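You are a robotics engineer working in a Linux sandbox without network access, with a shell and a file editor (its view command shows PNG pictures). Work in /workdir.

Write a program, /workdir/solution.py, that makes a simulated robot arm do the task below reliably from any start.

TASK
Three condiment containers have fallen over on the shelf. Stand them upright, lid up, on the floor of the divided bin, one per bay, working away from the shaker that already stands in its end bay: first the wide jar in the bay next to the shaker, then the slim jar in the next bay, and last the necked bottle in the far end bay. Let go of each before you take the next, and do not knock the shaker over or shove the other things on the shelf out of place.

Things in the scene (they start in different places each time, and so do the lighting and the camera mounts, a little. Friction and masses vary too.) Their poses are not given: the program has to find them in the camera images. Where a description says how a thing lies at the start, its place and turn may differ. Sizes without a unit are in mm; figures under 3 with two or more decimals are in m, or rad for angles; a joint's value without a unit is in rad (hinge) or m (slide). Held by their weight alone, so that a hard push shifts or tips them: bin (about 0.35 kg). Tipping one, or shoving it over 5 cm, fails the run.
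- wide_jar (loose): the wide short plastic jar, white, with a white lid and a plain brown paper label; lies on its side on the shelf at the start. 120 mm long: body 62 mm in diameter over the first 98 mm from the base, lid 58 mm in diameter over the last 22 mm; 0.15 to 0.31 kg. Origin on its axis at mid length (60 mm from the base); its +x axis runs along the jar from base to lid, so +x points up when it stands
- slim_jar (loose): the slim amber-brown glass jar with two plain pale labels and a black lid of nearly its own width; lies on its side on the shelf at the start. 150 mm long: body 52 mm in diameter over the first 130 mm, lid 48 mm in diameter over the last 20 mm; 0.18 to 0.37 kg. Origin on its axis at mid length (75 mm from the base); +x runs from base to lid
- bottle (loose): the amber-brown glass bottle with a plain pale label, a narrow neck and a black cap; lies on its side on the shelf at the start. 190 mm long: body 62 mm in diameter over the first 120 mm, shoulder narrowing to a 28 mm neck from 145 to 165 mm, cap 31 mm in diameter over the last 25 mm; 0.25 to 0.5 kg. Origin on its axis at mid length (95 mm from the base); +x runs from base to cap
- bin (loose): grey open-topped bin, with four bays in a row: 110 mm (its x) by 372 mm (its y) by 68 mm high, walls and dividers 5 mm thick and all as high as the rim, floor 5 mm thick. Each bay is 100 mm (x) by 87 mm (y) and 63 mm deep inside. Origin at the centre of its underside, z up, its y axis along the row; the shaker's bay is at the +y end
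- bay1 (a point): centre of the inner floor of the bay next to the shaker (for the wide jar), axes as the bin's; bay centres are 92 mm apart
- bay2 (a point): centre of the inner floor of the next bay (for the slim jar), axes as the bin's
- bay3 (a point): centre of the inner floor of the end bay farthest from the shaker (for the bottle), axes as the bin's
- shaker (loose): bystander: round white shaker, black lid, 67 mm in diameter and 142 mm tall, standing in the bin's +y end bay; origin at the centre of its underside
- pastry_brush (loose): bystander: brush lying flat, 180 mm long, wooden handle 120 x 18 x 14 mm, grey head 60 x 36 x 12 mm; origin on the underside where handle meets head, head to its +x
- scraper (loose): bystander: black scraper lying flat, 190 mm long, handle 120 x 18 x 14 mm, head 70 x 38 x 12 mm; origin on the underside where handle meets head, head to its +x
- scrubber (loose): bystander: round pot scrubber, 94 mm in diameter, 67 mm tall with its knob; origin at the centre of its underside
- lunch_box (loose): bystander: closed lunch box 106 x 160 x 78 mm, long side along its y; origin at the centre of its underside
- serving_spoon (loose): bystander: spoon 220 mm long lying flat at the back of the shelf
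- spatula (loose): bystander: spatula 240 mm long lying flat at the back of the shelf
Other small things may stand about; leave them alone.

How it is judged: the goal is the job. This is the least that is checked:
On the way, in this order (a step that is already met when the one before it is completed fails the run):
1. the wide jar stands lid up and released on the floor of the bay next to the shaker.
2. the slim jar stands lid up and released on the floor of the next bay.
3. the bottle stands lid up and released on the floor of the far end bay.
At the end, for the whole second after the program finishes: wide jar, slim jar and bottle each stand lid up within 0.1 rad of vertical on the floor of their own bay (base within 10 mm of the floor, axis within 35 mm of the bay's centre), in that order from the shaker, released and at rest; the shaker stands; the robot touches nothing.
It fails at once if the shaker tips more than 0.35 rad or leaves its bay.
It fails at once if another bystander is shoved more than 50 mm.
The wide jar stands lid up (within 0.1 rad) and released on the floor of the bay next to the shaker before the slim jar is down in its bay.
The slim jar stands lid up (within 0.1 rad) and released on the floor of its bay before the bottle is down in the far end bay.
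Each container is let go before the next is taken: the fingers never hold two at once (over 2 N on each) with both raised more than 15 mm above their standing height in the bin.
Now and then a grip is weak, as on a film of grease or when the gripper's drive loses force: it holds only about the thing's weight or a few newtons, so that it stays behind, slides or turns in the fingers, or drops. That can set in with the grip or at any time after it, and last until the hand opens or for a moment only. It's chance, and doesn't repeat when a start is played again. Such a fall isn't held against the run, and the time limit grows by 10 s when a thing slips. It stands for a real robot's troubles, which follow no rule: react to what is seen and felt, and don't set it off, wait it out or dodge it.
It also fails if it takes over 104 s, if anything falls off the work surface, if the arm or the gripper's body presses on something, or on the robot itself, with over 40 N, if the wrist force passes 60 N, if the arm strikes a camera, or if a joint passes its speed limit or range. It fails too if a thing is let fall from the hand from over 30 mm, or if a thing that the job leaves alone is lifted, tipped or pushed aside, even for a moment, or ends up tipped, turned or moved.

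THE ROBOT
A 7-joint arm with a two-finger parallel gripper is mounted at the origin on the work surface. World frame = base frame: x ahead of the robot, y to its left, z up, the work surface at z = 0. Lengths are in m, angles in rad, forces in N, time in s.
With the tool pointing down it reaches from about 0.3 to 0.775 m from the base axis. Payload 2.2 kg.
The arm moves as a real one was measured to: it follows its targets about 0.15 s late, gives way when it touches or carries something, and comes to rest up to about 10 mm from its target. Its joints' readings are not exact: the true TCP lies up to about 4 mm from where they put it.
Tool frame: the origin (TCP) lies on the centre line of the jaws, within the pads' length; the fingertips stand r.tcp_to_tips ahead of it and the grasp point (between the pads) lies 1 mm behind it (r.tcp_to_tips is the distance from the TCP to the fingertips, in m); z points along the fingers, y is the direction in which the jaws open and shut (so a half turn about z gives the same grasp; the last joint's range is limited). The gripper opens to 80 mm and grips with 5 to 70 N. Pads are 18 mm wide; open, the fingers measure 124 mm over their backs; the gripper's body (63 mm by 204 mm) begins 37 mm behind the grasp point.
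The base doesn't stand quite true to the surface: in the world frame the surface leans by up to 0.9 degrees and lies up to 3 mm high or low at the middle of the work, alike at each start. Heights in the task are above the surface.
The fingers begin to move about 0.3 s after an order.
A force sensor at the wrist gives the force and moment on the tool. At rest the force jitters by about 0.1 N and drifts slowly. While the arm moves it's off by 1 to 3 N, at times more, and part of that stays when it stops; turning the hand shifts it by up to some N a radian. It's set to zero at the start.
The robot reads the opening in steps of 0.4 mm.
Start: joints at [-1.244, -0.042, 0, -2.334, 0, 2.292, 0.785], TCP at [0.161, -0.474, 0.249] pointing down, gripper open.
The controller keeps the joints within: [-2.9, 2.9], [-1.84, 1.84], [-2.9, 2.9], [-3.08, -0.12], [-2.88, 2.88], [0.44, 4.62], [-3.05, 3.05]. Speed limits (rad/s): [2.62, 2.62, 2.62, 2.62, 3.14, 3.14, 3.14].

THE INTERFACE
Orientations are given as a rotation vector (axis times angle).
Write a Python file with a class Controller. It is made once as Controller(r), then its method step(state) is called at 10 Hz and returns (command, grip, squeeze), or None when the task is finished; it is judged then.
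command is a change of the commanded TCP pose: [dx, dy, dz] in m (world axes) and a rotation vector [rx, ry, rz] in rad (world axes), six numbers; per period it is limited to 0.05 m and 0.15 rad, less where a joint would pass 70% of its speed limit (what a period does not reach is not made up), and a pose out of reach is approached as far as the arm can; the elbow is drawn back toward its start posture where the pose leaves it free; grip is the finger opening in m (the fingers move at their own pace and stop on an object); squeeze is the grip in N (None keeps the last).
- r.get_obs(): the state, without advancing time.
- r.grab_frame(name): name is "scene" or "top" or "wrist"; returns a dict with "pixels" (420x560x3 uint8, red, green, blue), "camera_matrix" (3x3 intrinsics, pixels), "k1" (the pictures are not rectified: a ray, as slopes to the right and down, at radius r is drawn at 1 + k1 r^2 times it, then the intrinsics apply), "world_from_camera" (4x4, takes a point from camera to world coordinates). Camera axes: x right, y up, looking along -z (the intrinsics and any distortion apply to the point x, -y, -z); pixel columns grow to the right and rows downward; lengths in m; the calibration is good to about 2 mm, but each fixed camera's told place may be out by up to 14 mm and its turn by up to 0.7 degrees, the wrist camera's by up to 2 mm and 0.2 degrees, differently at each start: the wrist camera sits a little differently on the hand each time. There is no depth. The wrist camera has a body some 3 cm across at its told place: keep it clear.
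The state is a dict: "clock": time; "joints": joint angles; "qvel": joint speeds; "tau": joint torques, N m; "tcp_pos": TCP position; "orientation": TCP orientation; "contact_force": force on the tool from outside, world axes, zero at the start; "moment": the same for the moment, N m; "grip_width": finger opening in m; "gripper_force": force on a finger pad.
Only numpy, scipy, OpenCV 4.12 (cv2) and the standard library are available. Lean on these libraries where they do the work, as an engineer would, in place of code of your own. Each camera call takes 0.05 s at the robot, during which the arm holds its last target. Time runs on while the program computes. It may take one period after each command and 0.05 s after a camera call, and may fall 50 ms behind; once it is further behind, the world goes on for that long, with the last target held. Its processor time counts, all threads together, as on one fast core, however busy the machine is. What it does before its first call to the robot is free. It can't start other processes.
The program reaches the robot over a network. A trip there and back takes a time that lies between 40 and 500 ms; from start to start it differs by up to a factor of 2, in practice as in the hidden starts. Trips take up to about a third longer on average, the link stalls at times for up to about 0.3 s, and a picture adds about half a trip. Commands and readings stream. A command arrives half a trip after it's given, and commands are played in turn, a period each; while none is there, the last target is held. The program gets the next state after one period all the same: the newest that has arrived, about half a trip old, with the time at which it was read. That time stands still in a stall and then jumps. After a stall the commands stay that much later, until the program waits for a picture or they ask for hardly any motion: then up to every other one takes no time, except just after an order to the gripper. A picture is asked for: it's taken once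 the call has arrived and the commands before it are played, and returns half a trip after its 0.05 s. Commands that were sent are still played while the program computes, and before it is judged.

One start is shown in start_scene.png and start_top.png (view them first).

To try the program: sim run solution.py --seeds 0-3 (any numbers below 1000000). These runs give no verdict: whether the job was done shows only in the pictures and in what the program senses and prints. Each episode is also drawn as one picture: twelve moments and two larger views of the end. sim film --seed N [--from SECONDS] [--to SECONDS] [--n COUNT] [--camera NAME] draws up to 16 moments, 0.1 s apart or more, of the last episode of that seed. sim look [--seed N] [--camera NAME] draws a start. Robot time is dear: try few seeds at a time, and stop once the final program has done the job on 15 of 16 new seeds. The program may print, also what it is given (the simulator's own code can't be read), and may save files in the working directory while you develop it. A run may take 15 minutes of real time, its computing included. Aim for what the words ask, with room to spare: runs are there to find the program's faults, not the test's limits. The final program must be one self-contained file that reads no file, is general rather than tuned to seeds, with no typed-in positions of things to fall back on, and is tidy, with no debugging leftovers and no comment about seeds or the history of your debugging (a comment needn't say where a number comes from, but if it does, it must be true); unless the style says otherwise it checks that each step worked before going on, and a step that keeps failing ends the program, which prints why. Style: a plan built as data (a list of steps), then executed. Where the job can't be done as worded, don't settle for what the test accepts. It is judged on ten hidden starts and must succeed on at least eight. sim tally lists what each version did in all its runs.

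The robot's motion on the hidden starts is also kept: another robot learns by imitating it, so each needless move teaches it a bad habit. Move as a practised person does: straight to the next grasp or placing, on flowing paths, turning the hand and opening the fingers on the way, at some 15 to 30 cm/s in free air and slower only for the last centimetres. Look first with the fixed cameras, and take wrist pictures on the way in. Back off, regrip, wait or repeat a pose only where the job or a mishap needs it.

View /workdir/start_scene.png

View /workdir/start_top.png

```bash
cd /workdir; ls -la; sim --help; nproc; python3 -V; python3 -c "import scipy, numpy, cv2; print(scipy.__version__, numpy.__version__, cv2.__version__)"; pip list 2>/dev/null
```

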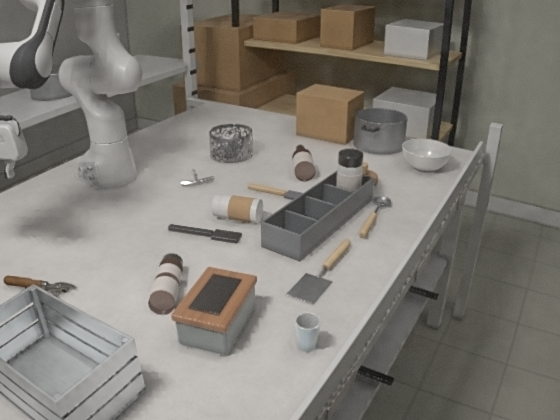

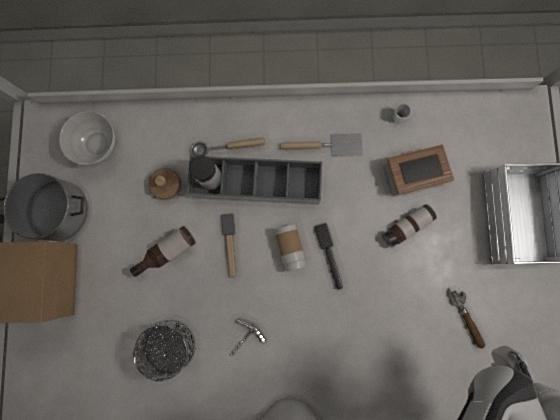

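```text
total 604
drwxr-xr-x  3 agent agent   4096 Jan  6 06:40 .
drwxr-xr-x 23 root  root    4096 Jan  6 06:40 ..
drwxr-xr-x  2 agent agent   4096 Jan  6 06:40 pics
-rw-r--r--  1 agent agent 304075 Jan  1  1970 start_scene.png
-rw-r--r--  1 agent agent 295516 Jan  1  1970 start_top.png
usage: sim [-h] {run,look,film,tally} ...

positional arguments:
  {run,look,film,tally}

options:
  -h, --help            show this help message and exit
4
Python 3.13.15
1.16.1 2.3.5 4.12.0
```

```bash
cd /workdir; sim run --help; sim look --help; sim film --help; sim tally --help; ls pics; for s in 0 1 2 3 4 5; do sim look --seed $s --camera top; done; ls pics
```

```text
usage: sim run [-h] [--seeds SEEDS] [--film] program

positional arguments:
  program

options:
  -h, --help     show this help message and exit
  --seeds SEEDS
  --film
usage: sim look [-h] [--seed SEED] [--camera CAMERA]

options:
  -h, --help       show this help message and exit
  --seed SEED
  --camera CAMERA
usage: sim film [-h] [--seed SEED] [--from START] [--to STOP] [--n N]
                [--camera CAMERA]

options:
  -h, --help       show this help message and exit
  --seed SEED
  --from START
  --to STOP
  --n N
  --camera CAMERA
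usage: sim tally [-h] [program]

positional arguments:
  program

options:
  -h, --help  show this help message and exit
picture: /workdir/pics/look_1.png
picture: /workdir/pics/look_2.png
picture: /workdir/pics/look_3.png
picture: /workdir/pics/look_4.png
picture: /workdir/pics/look_5.png
picture: /workdir/pics/look_6.png
look_1.png
look_2.png
look_3.png
look_4.png
look_5.png
look_6.png
```

```bash
cd /workdir; python3 -c "
import cv2,numpy as np
im=[cv2.imread(f'pics/look_{i}.png') for i in range(1,7)]
print(im[0].shape)
cv2.imwrite('m.png',np.vstack([np.hstack(im[:3]),np.hstack(im[3:])]))"
```

View /workdir/m.png

```text
(420, 560, 3)
```

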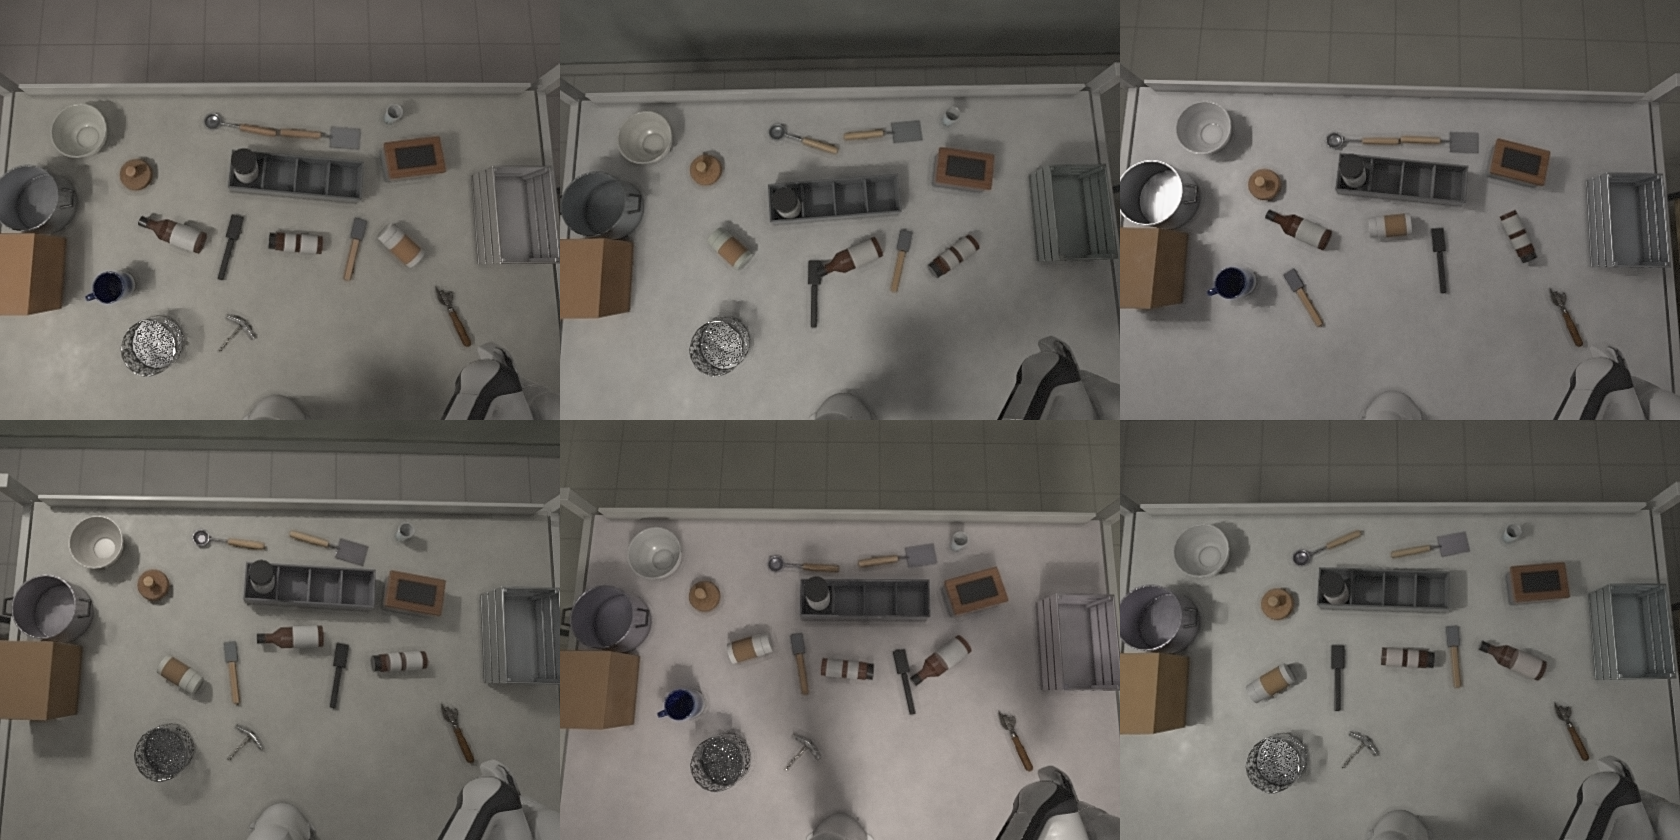

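```bash
cd /workdir; mkdir -p data; cat > probe.py <<'E'
import numpy as np, pickle, time, os
class Controller:
    def __init__(s,r):
        s.r=r
        d={n:r.grab_frame(n) for n in ("top","scene","wrist")}
        d['obs']=r.get_obs()
        k=len(os.listdir('/workdir/data'))
        pickle.dump(d,open(f'/workdir/data/p{k}.pkl','wb'))
        np.set_printoptions(precision=4,suppress=True)
        print(k,[a for a in dir(r) if not a.startswith('_')], r.tcp_to_tips)
        for n in ("top","scene","wrist"):
            print(n,{a:b for a,b in d[n].items() if a!='pixels'})
        print(d['obs'])
    def step(s,st): return None
E
time sim run probe.py --seeds 0-1; sim look --seed 0 --camera wrist
```

```text
seed 0: ran (2.02 s)
  peaks (forces smoothed over 0.04 s; joint_speed as a share of its limit): {'wrist_N': 0.06, 'joint_speed': 0.0}
  printed:
    1 ['Unreachable', 'get_obs', 'grab_frame', 'tcp_to_tips'] 0.008
    top {'camera_matrix': array([[407.2474,   0.    , 277.2668],
           [  0.    , 407.2474, 202.8088],
           [  0.    ,   0.    ,   1.    ]]), 'k1': -0.012246490849943054, 'world_from_camera': array([[-0.013 ,  0.9903, -0.1382,  0.4425],
           [-0.9999, -0.0127,  0.0031, -0.0008],
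           [ 0.0013,  0.1382,  0.9904,  1.1858],
           [ 0.    ,  0.    ,  0.    ,  1.    ]])}
    scene {'camera_matrix': array([[520.7278,   0.    , 286.3488],
           [  0.    , 520.7278, 207.589 ],
           [  0.    ,   0.    ,   1.    ]]), 'k1': -0.20537105274573234, 'world_from_camera': array([[ 0.8689, -0.2337,  0.4364,  1.1553],
           [ 0.4949,  0.4267, -0.7569, -0.9778],
           [-0.0094,  0.8737,  0.4864,  0.6953],
           [ 0.    ,  0.    ,  0.    ,  1.    ]])}
    wrist {'camera_matrix': array([[402.6461,   0.    , 281.6556],
           [  0.    , 402.6461, 211.6391],
           [  0.    ,   0.    ,   1.    ]]), 'k1': -0.08620840919040006, 'world_from_camera': array([[-0.9477,  0.3009,  0.1069,  0.1669],
           [-0.3193, -0.893 , -0.3171, -0.5459],
           [ 0.0001, -0.3346,  0.9424,  0.3325],
           [ 0.    ,  0.    ,  0.    ,  1.    ]])}
    {'clock': 0.6583, 'joints': array([-1.2441, -0.0426,  0.0001, -2.3373,  0.    ,  2.2922,  0.7854]), 'qvel': array([-0.0026,  0.0001, -0.0034,  0.0013, -0.0004,  0.0007, -0.0029]), 'tau': array([  0.284 , -26.9068,   0.2558,  21.3934,   0.4704,   2.4716,
             0.0362]), 'tcp_pos': array([ 0.1601, -0.4724,  0.2483]), 'orientation': array([-2.5521,  1.8296,  0.0031]), 'contact_force': array([-0.1608,  0.0354,  0.005 ]), 'moment': array([ 0.0075, -0.0008,  0.0019]), 'gripper_force': 0.0, 'grip_width': 0.080514}
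seed 1: ran (1.89 s)
  peaks (forces smoothed over 0.04 s; joint_speed as a share of its limit): {'wrist_N': 0.06, 'joint_speed': 0.0}
  printed:
    0 ['Unreachable', 'get_obs', 'grab_frame', 'tcp_to_tips'] 0.008
    top {'camera_matrix': array([[407.2474,   0.    , 277.2668],
           [  0.    , 407.2474, 202.8088],
           [  0.    ,   0.    ,   1.    ]]), 'k1': -0.012246490849943054, 'world_from_camera': array([[-0.0198,  0.9888, -0.1476,  0.4153],
           [-0.9998, -0.0209, -0.006 ,  0.0128],
           [-0.009 ,  0.1475,  0.989 ,  1.2009],
           [ 0.    ,  0.    ,  0.    ,  1.    ]])}
    scene {'camera_matrix': array([[520.7278,   0.    , 286.3488],
           [  0.    , 520.7278, 207.589 ],
           [  0.    ,   0.    ,   1.    ]]), 'k1': -0.20537105274573234, 'world_from_camera': array([[ 0.8697, -0.2285,  0.4375,  1.1611],
           [ 0.4936,  0.4011, -0.7717, -0.9969],
           [ 0.0009,  0.8871,  0.4616,  0.6492],
           [ 0.    ,  0.    ,  0.    ,  1.    ]])}
    wrist {'camera_matrix': array([[402.6461,   0.    , 281.6556],
           [  0.    , 402.6461, 211.6391],
           [  0.    ,   0.    ,   1.    ]]), 'k1': -0.08620840919040006, 'world_from_camera': array([[-0.9477,  0.3009,  0.1069,  0.1669],
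           [-0.3193, -0.893 , -0.3171, -0.5459],
           [ 0.0001, -0.3346,  0.9424,  0.3325],
           [ 0.    ,  0.    ,  0.    ,  1.    ]])}
    {'clock': 0.55, 'joints': array([-1.2441, -0.0426,  0.0001, -2.3373,  0.    ,  2.2922,  0.7854]), 'qvel': array([ 0.0005,  0.0001,  0.0026, -0.0002,  0.003 ,  0.0025, -0.0014]), 'tau': array([  0.2862, -26.9068,   0.2488,  21.3871,   0.4681,   2.4696,
             0.0407]), 'tcp_pos': array([ 0.1601, -0.4724,  0.2483]), 'orientation': array([-2.552 ,  1.8297,  0.0031]), 'contact_force': array([-0.0139, -0.0149,  0.3354]), 'moment': array([0.0008, 0.0075, 0.0024]), 'gripper_force': 0.0, 'grip_width': 0.080514}
2 run
picture: /workdir/pics/look_7.png

real	0m4.212s
user	0m0.028s
sys	0m0.016s
```

View /workdir/pics/look_7.png

```bash
cd /workdir; cat > probe.py <<'E'
import numpy as np, pickle, time, os
class Controller:
    def __init__(s,r):
        s.r=r
        d={n:r.grab_frame(n) for n in ("top","scene","wrist")}
        d['obs']=r.get_obs()
        k=int(abs(d['top']['world_from_camera'][0,3])*1e7)
        pickle.dump(d,open(f'/workdir/data/q{k}.pkl','wb'))
        print(k, d['obs']['clock'])
    def step(s,st): return None
E
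rm data/*; sim run probe.py --seeds 0-23 | grep -v peaks | grep -v printed | paste - - | tee probe.log; ls pics; python3 - <<'E'
import re,os
for l in open('/workdir/probe.log'):
    m=re.match(r'seed (\d+):.*\t\s*(\d+) ',l)
    if m: os.rename(f'/workdir/data/q{m[2]}.pkl',f'/workdir/data/s{m[1]}.pkl')
E
ls data
```

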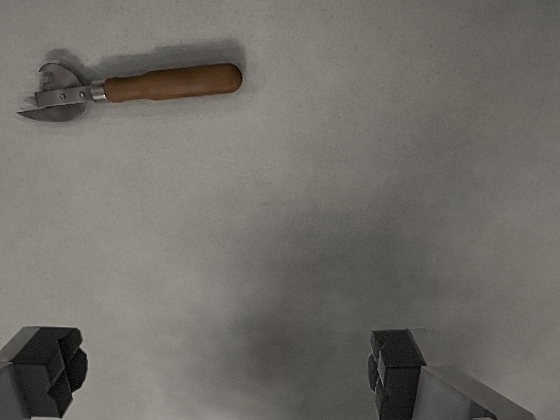

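```text
seed 0: ran (2.02 s)	    4425296 0.6583
seed 1: ran (1.89 s)	    4152977 0.55
seed 2: ran (1.95 s)	    4339003 0.5917
seed 3: ran (1.99 s)	    4459896 0.6333
seed 4: ran (1.91 s)	    4179929 0.5583
seed 5: ran (2.09 s)	    4292897 0.7333
seed 6: ran (1.93 s)	    4530094 0.5833
seed 7: ran (2.09 s)	    4099255 0.725
seed 8: ran (2.22 s)	    4512545 0.825
seed 9: ran (1.87 s)	    4349787 0.5167
seed 10: ran (1.87 s)	    4569970 0.5333
seed 11: ran (1.85 s)	    4222066 0.5083
seed 12: ran (2.18 s)	    4347533 0.8083
seed 13: ran (1.93 s)	    4537696 0.575
seed 14: ran (2.13 s)	    4494485 0.7583
seed 15: ran (1.96 s)	    4313874 0.6083
seed 16: ran (1.87 s)	    4245685 0.525
seed 17: ran (2.13 s)	    4527676 0.7583
seed 18: ran (2.03 s)	    4423092 0.6667
seed 19: ran (2.07 s)	    4569890 0.7
seed 20: ran (1.9 s)	    4522007 0.55
seed 21: ran (1.87 s)	    4510401 0.525
seed 22: ran (2.16 s)	    4184040 0.775
seed 23: ran (1.91 s)	    4412130 0.5583
24 run	
look_1.png
look_2.png
look_3.png
look_4.png
look_5.png
look_6.png
look_7.png
s0.pkl
s1.pkl
s10.pkl
s11.pkl
s12.pkl
s13.pkl
s14.pkl
s15.pkl
s16.pkl
s17.pkl
s18.pkl
s19.pkl
s2.pkl
s20.pkl
s21.pkl
s22.pkl
s23.pkl
s3.pkl
s4.pkl
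s5.pkl
s6.pkl
s7.pkl
s8.pkl
s9.pkl
```

```bash
cd /workdir; cat > mont.py <<'E'
import cv2,numpy as np,pickle
D=[pickle.load(open(f'data/s{i}.pkl','rb')) for i in range(24)]
im=[d['top']['pixels'][90:340,90:490,::-1] for d in D]
cv2.imwrite('m.png',np.vstack([np.hstack(im[i:i+4]) for i in range(0,24,4)]))
im=[d['scene']['pixels'][110:360,100:500,::-1] for d in D]
cv2.imwrite('m2.png',np.vstack([np.hstack(im[i:i+4]) for i in range(0,24,4)]))
cv2.imwrite('m3.png',cv2.resize(D[4]['top']['pixels'][90:340,90:490,::-1],None,fx=4,fy=4,interpolation=cv2.INTER_CUBIC))
E
python3 mont.py
```

View /workdir/m.png

View /workdir/m2.png

View /workdir/m3.png

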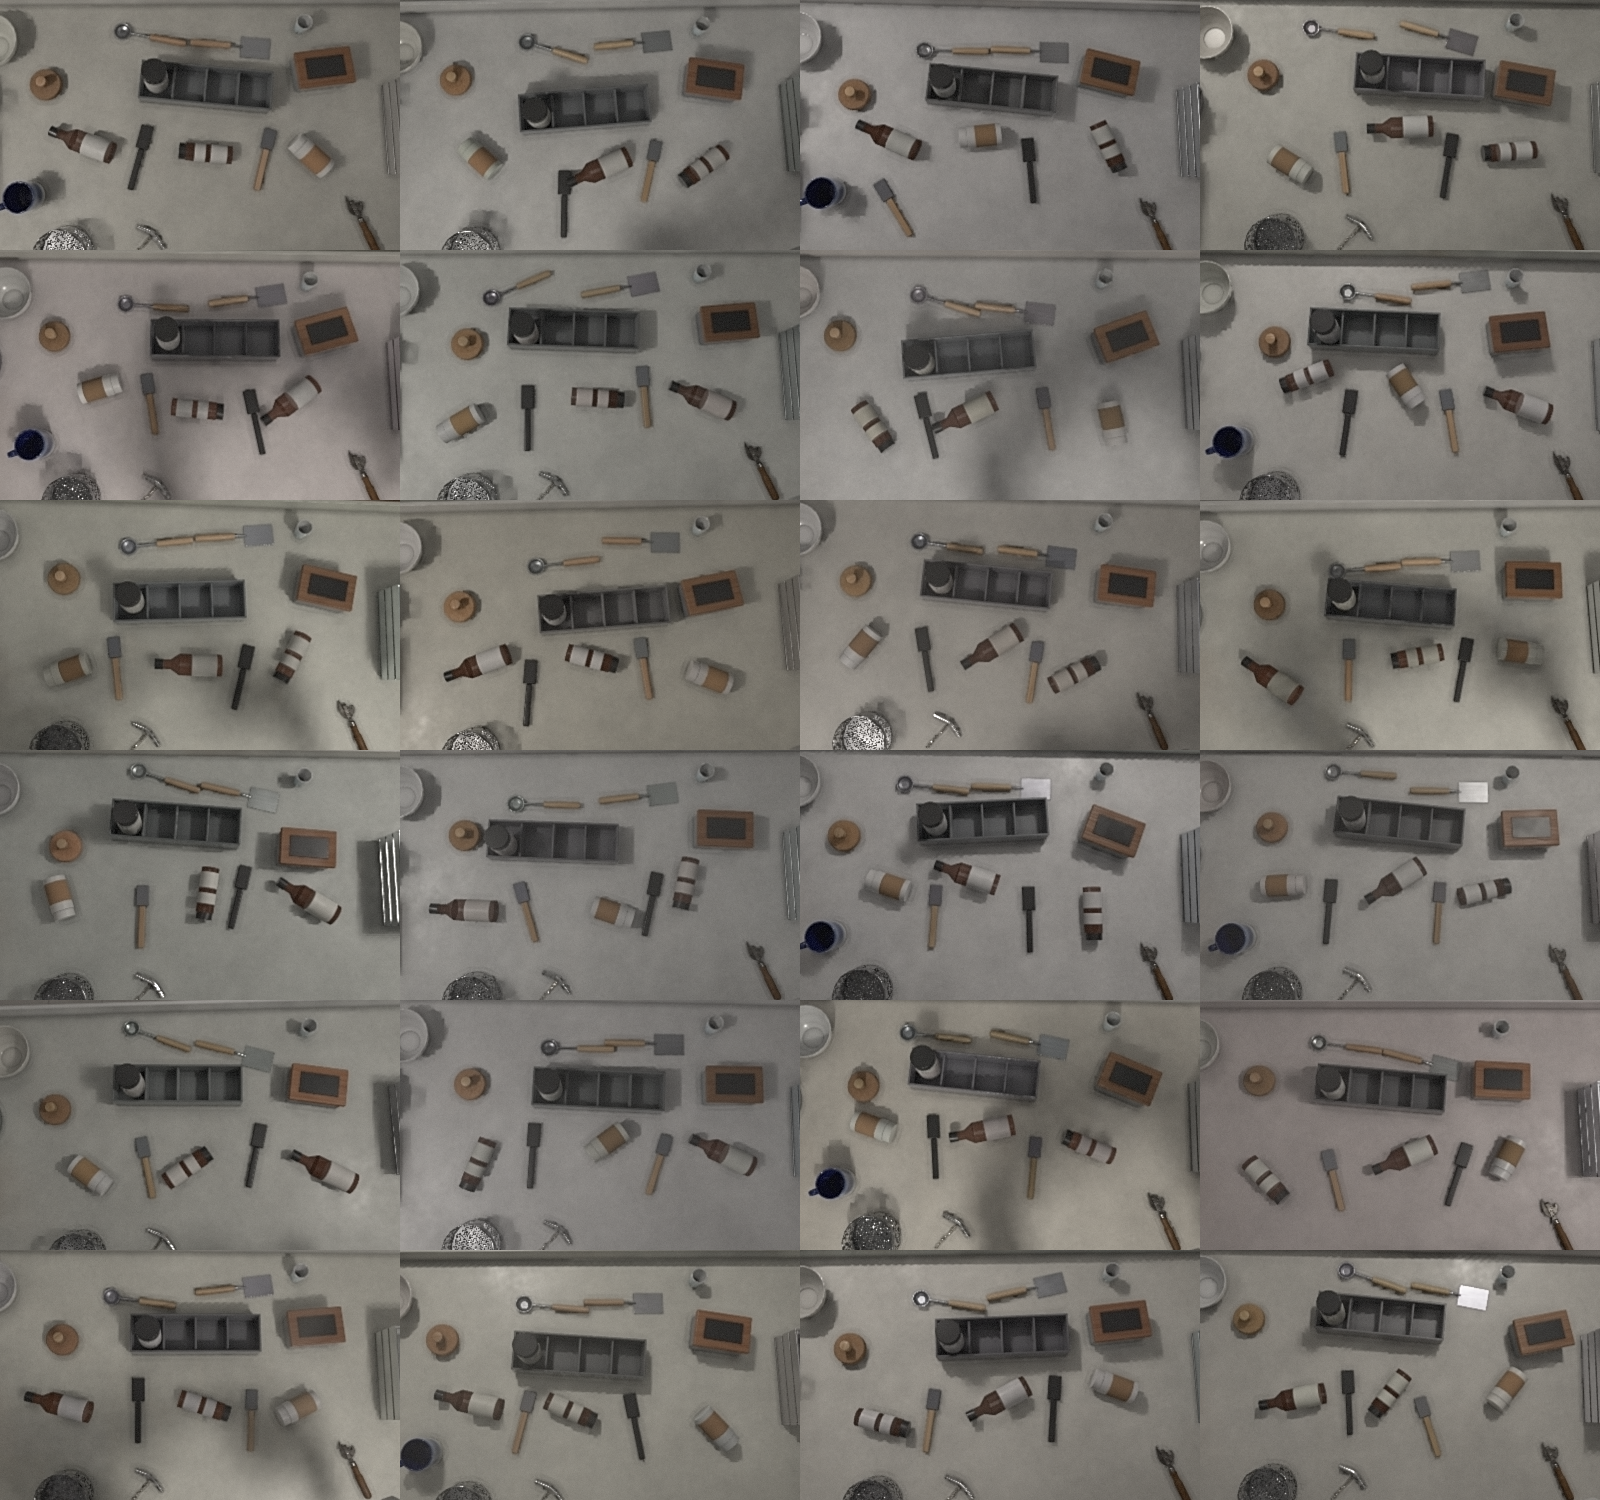

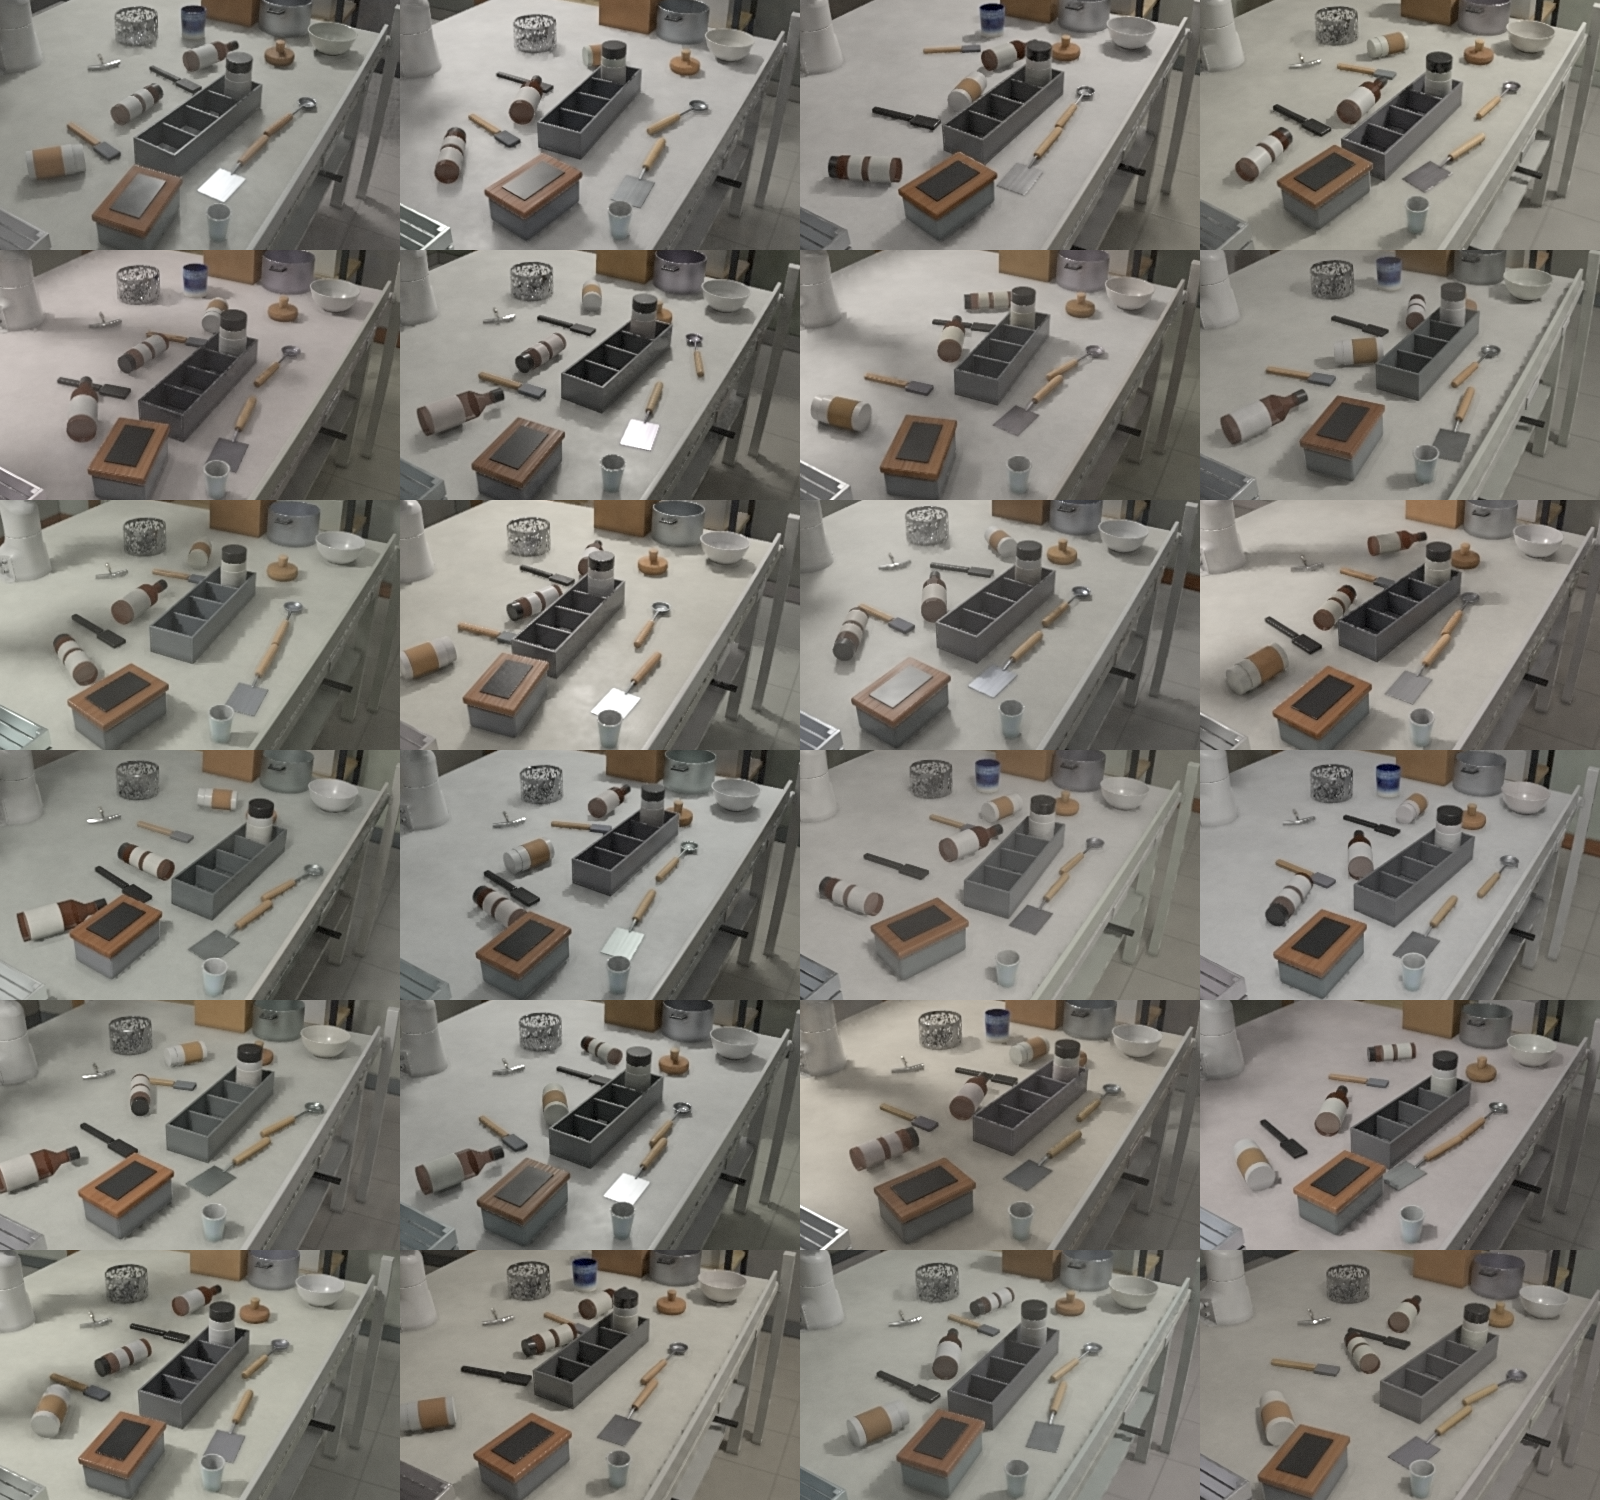

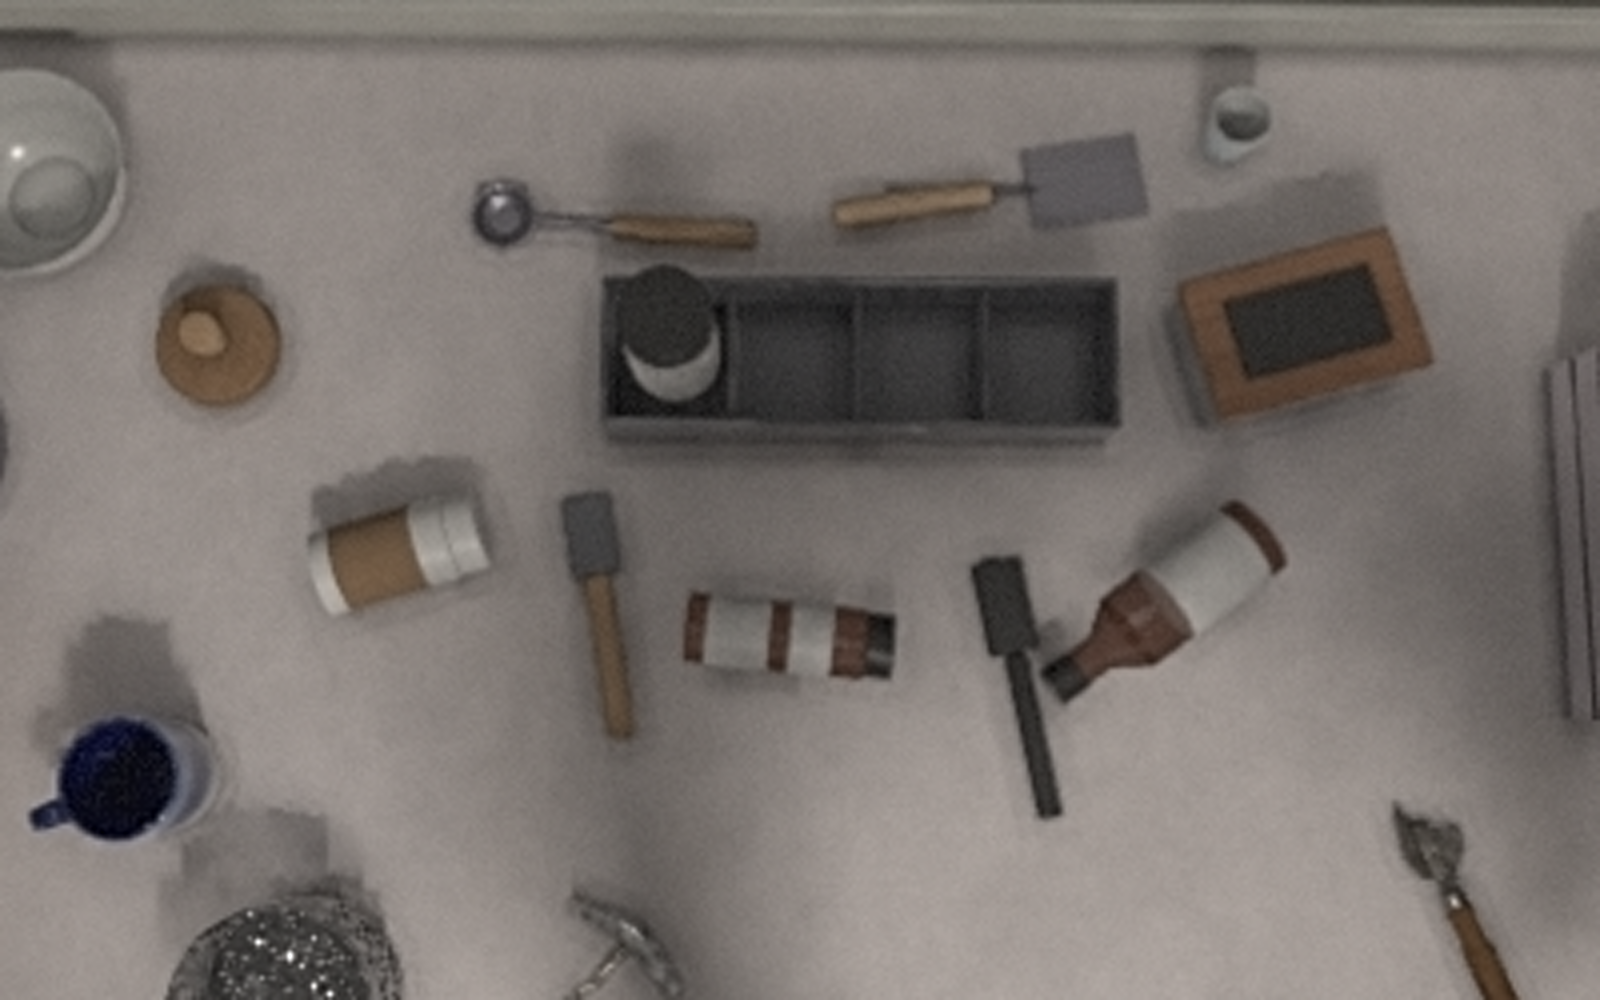

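```bash
cd /workdir; cat > col.py <<'E'
import cv2,numpy as np,pickle
D=[pickle.load(open(f'data/s{i}.pkl','rb')) for i in range(24)]
rows=[]
for i in (0,4,6,11,18,14):
    p=D[i]['top']['pixels'].astype(np.float32)
    p=cv2.GaussianBlur(p,(0,0),0.7)
    w=np.median(p[100:340,90:490].reshape(-1,3),0); print(w)
    L=np.log((p+4)/(w+4))[90:340,90:490]
    a=L[...,0]-L[...,1]; b=L[...,1]-L[...,2]; l=L[...,1]
    rows.append(np.hstack([D[i]['top']['pixels'][90:340,90:490,::-1]]+[cv2.applyColorMap(np.clip(x,0,255).astype(np.uint8),cv2.COLORMAP_TURBO) for x in (a*300+40,b*300+40,l*110+200)]))
cv2.imwrite('m.png',np.vstack(rows))
from scipy.spatial.transform import Rotation as R
d=D[0];Rt=R.from_rotvec(d['obs']['orientation']).as_matrix();T=d['wrist']['world_from_camera']
print(Rt, Rt.T@(T[:3,3]-d['obs']['tcp_pos']), Rt.T@T[:3,:3])
E
python3 col.py
```

View /workdir/m.png

```text
[124.54176 120.8601  113.1794 ]
[127.57513 121.0286  116.96379]
[123.41849  120.32535  116.434326]
[125.88222 122.39321 113.85733]
[122.47618  117.69125  109.331215]
[128.32246 125.23623 122.09517]
[[ 3.21033782e-01 -9.47067413e-01 -7.91285312e-04]
 [-9.47064548e-01 -3.21034757e-01  2.32944590e-03]
 [-2.46017239e-03  1.56743938e-06 -9.99996974e-01]] [ 0.07156399  0.01717748 -0.08440812] [[-1.85649370e-03  9.43179054e-01  3.32279740e-01]
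 [ 9.99998276e-01  1.76609458e-03  5.74055715e-04]
 [-4.54001218e-05  3.32280232e-01 -9.43180707e-01]]
```

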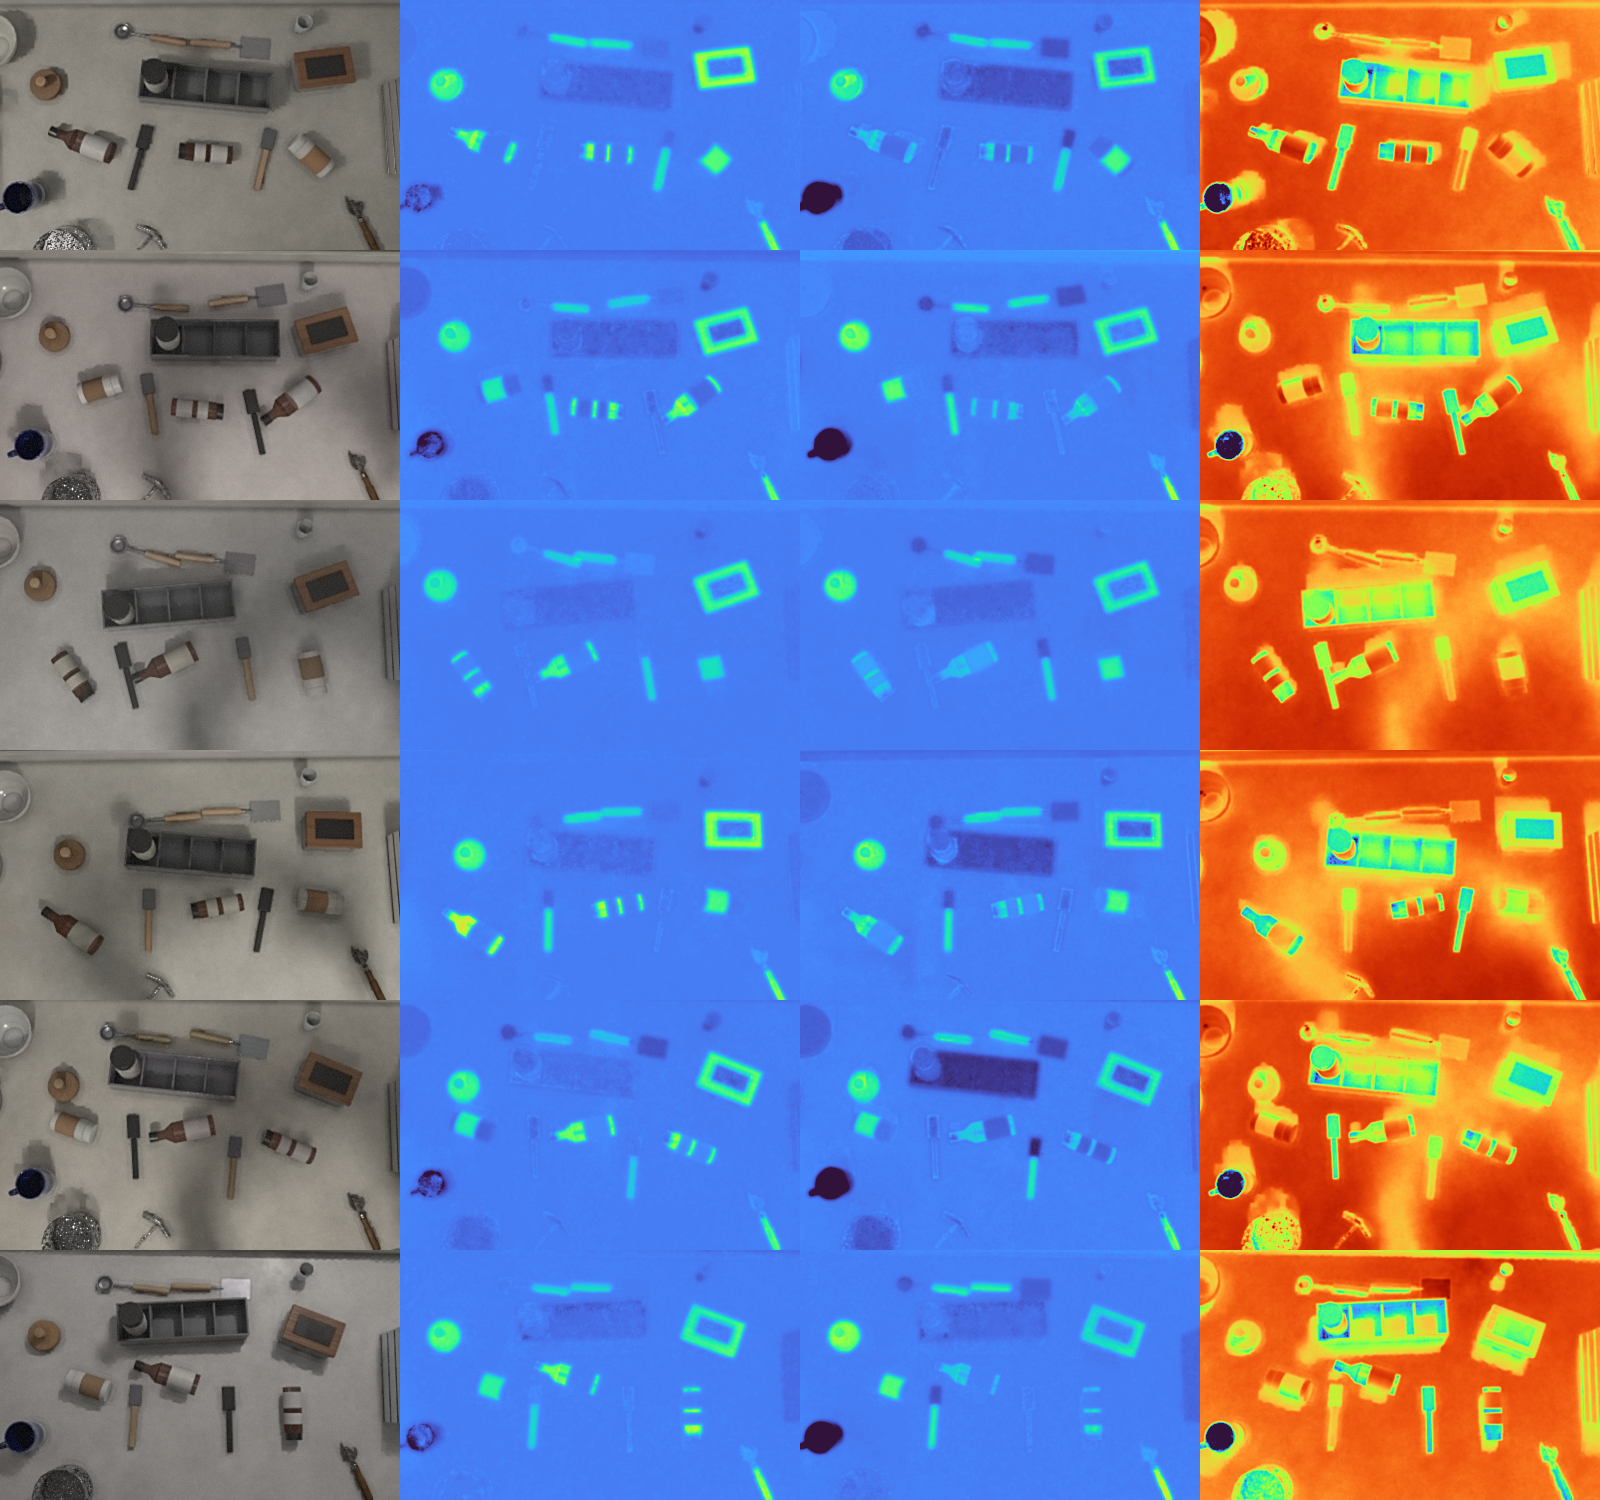

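```bash
cd /workdir; cat > probe2.py <<'E'
import numpy as np, pickle
from scipy.spatial.transform import Rotation as R
def down(psi,tilt=0):
    return R.from_euler('z',psi)*R.from_euler('y',tilt)*R.from_euler('x',np.pi)
def back(f,uv,z):
    K=f['camera_matrix'];T=f['world_from_camera']
    d=T[:3,:3]@np.array([(uv[0]-K[0,2])/K[0,0],-(uv[1]-K[1,2])/K[0,0],-1]);return T[:3,3]+d*(z-T[2,3])/d[2]
class Controller:
    def __init__(s,r):
        s.r=r;s.log=[];s.fr=[];s.g=s.run();s.grip=.08
    def step(s,st):
        s.st=st
        c=next(s.g,None)
        if c is None:
            pickle.dump((s.log,s.fr),open('/workdir/data/probe2.pkl','wb'));return None
        s.log.append((st,s.p.copy(),s.R.as_rotvec()))
        return c,s.grip,70
    def move(s,p,Rr,hold=0):
        p=np.array(p);p0,R0=s.p,s.R;rv=(Rr*R0.inv()).as_rotvec()
        n=int(max(np.linalg.norm(p-p0)/.018,np.linalg.norm(rv)/.085,3))+1
        for i in range(1,n+1):
            u=i/n;u=u*u*(3-2*u)
            pn=p0+u*(p-p0);Rn=R.from_rotvec(u*rv)*R0
            c=np.r_[pn-s.p,(Rn*s.R.inv()).as_rotvec()];s.p,s.R=pn,Rn
            yield c
        for i in range(hold): yield np.zeros(6)
    def shot(s,n='wrist'):
        f=s.r.grab_frame(n);f['name']=n;f['obs']=s.st;s.fr.append(f);return f
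    def run(s):
        s.p=np.array(s.st['tcp_pos']);s.R=R.from_rotvec(s.st['orientation'])
        f=s.shot('top')
        P=[back(f,uv,.03) for uv in((401,247),(295,242),(172,233))];print(P)
        yield from s.move([.48,-.2,.28],down(-1.3));s.shot()
        yield from s.move(s.p,s.R,6);s.shot()
        yield from s.move(P[0]+[0,0,.11],down(-2.3+.0,.35) ,5);s.shot()
        yield from s.move(P[0]+[0,0,.11],down(-1.2+.0,0) ,5);s.shot()
        yield from s.move(P[1]+[0,0,.16],down(0.3),5);s.shot()
        yield from s.move(P[1]+[0,0,.11],down(1.57,.35),5);s.shot()
        yield from s.move(P[2]+[0,0,.13],down(1.2,.35),5);s.shot()
        yield from s.move(P[2]+[0,0,.13],down(2.6,0),5);s.shot()
        yield from s.move([.48,0,.25],down(3.5,0.35),5);s.shot()
        yield from s.move([.48,0,.25],down(4.3,0.35),8)
        yield from s.move([.48,0,.25],down(3.,0.35),5)
        yield from s.move([.55,0,.25],down(1.57,0.),0)
        yield from s.move([.65,0,.25],down(1.4,-1.2),10);s.shot();s.shot('scene');s.shot('top')
E
sim run probe2.py --seeds 0; python3 - <<'E'
import pickle,cv2,numpy as np
log,fr=pickle.load(open('/workdir/data/probe2.pkl','rb'))
im=[f['pixels'][...,::-1] for f in fr[1:]]
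cv2.imwrite('/workdir/m.png',np.vstack([np.hstack(im[i:i+3]) for i in range(0,12,3)]))
from scipy.spatial.transform import Rotation as R
np.set_printoptions(precision=3,suppress=True,linewidth=200)
for st,p,rv in log: print('%.2f'%st['clock'],np.round((st['tcp_pos']-p)*1000,1),(R.from_rotvec(st['orientation'])*R.from_rotvec(rv).inv()).as_rotvec(),st['joints'],np.round(st['contact_force'],1),st['moment'])
E
```

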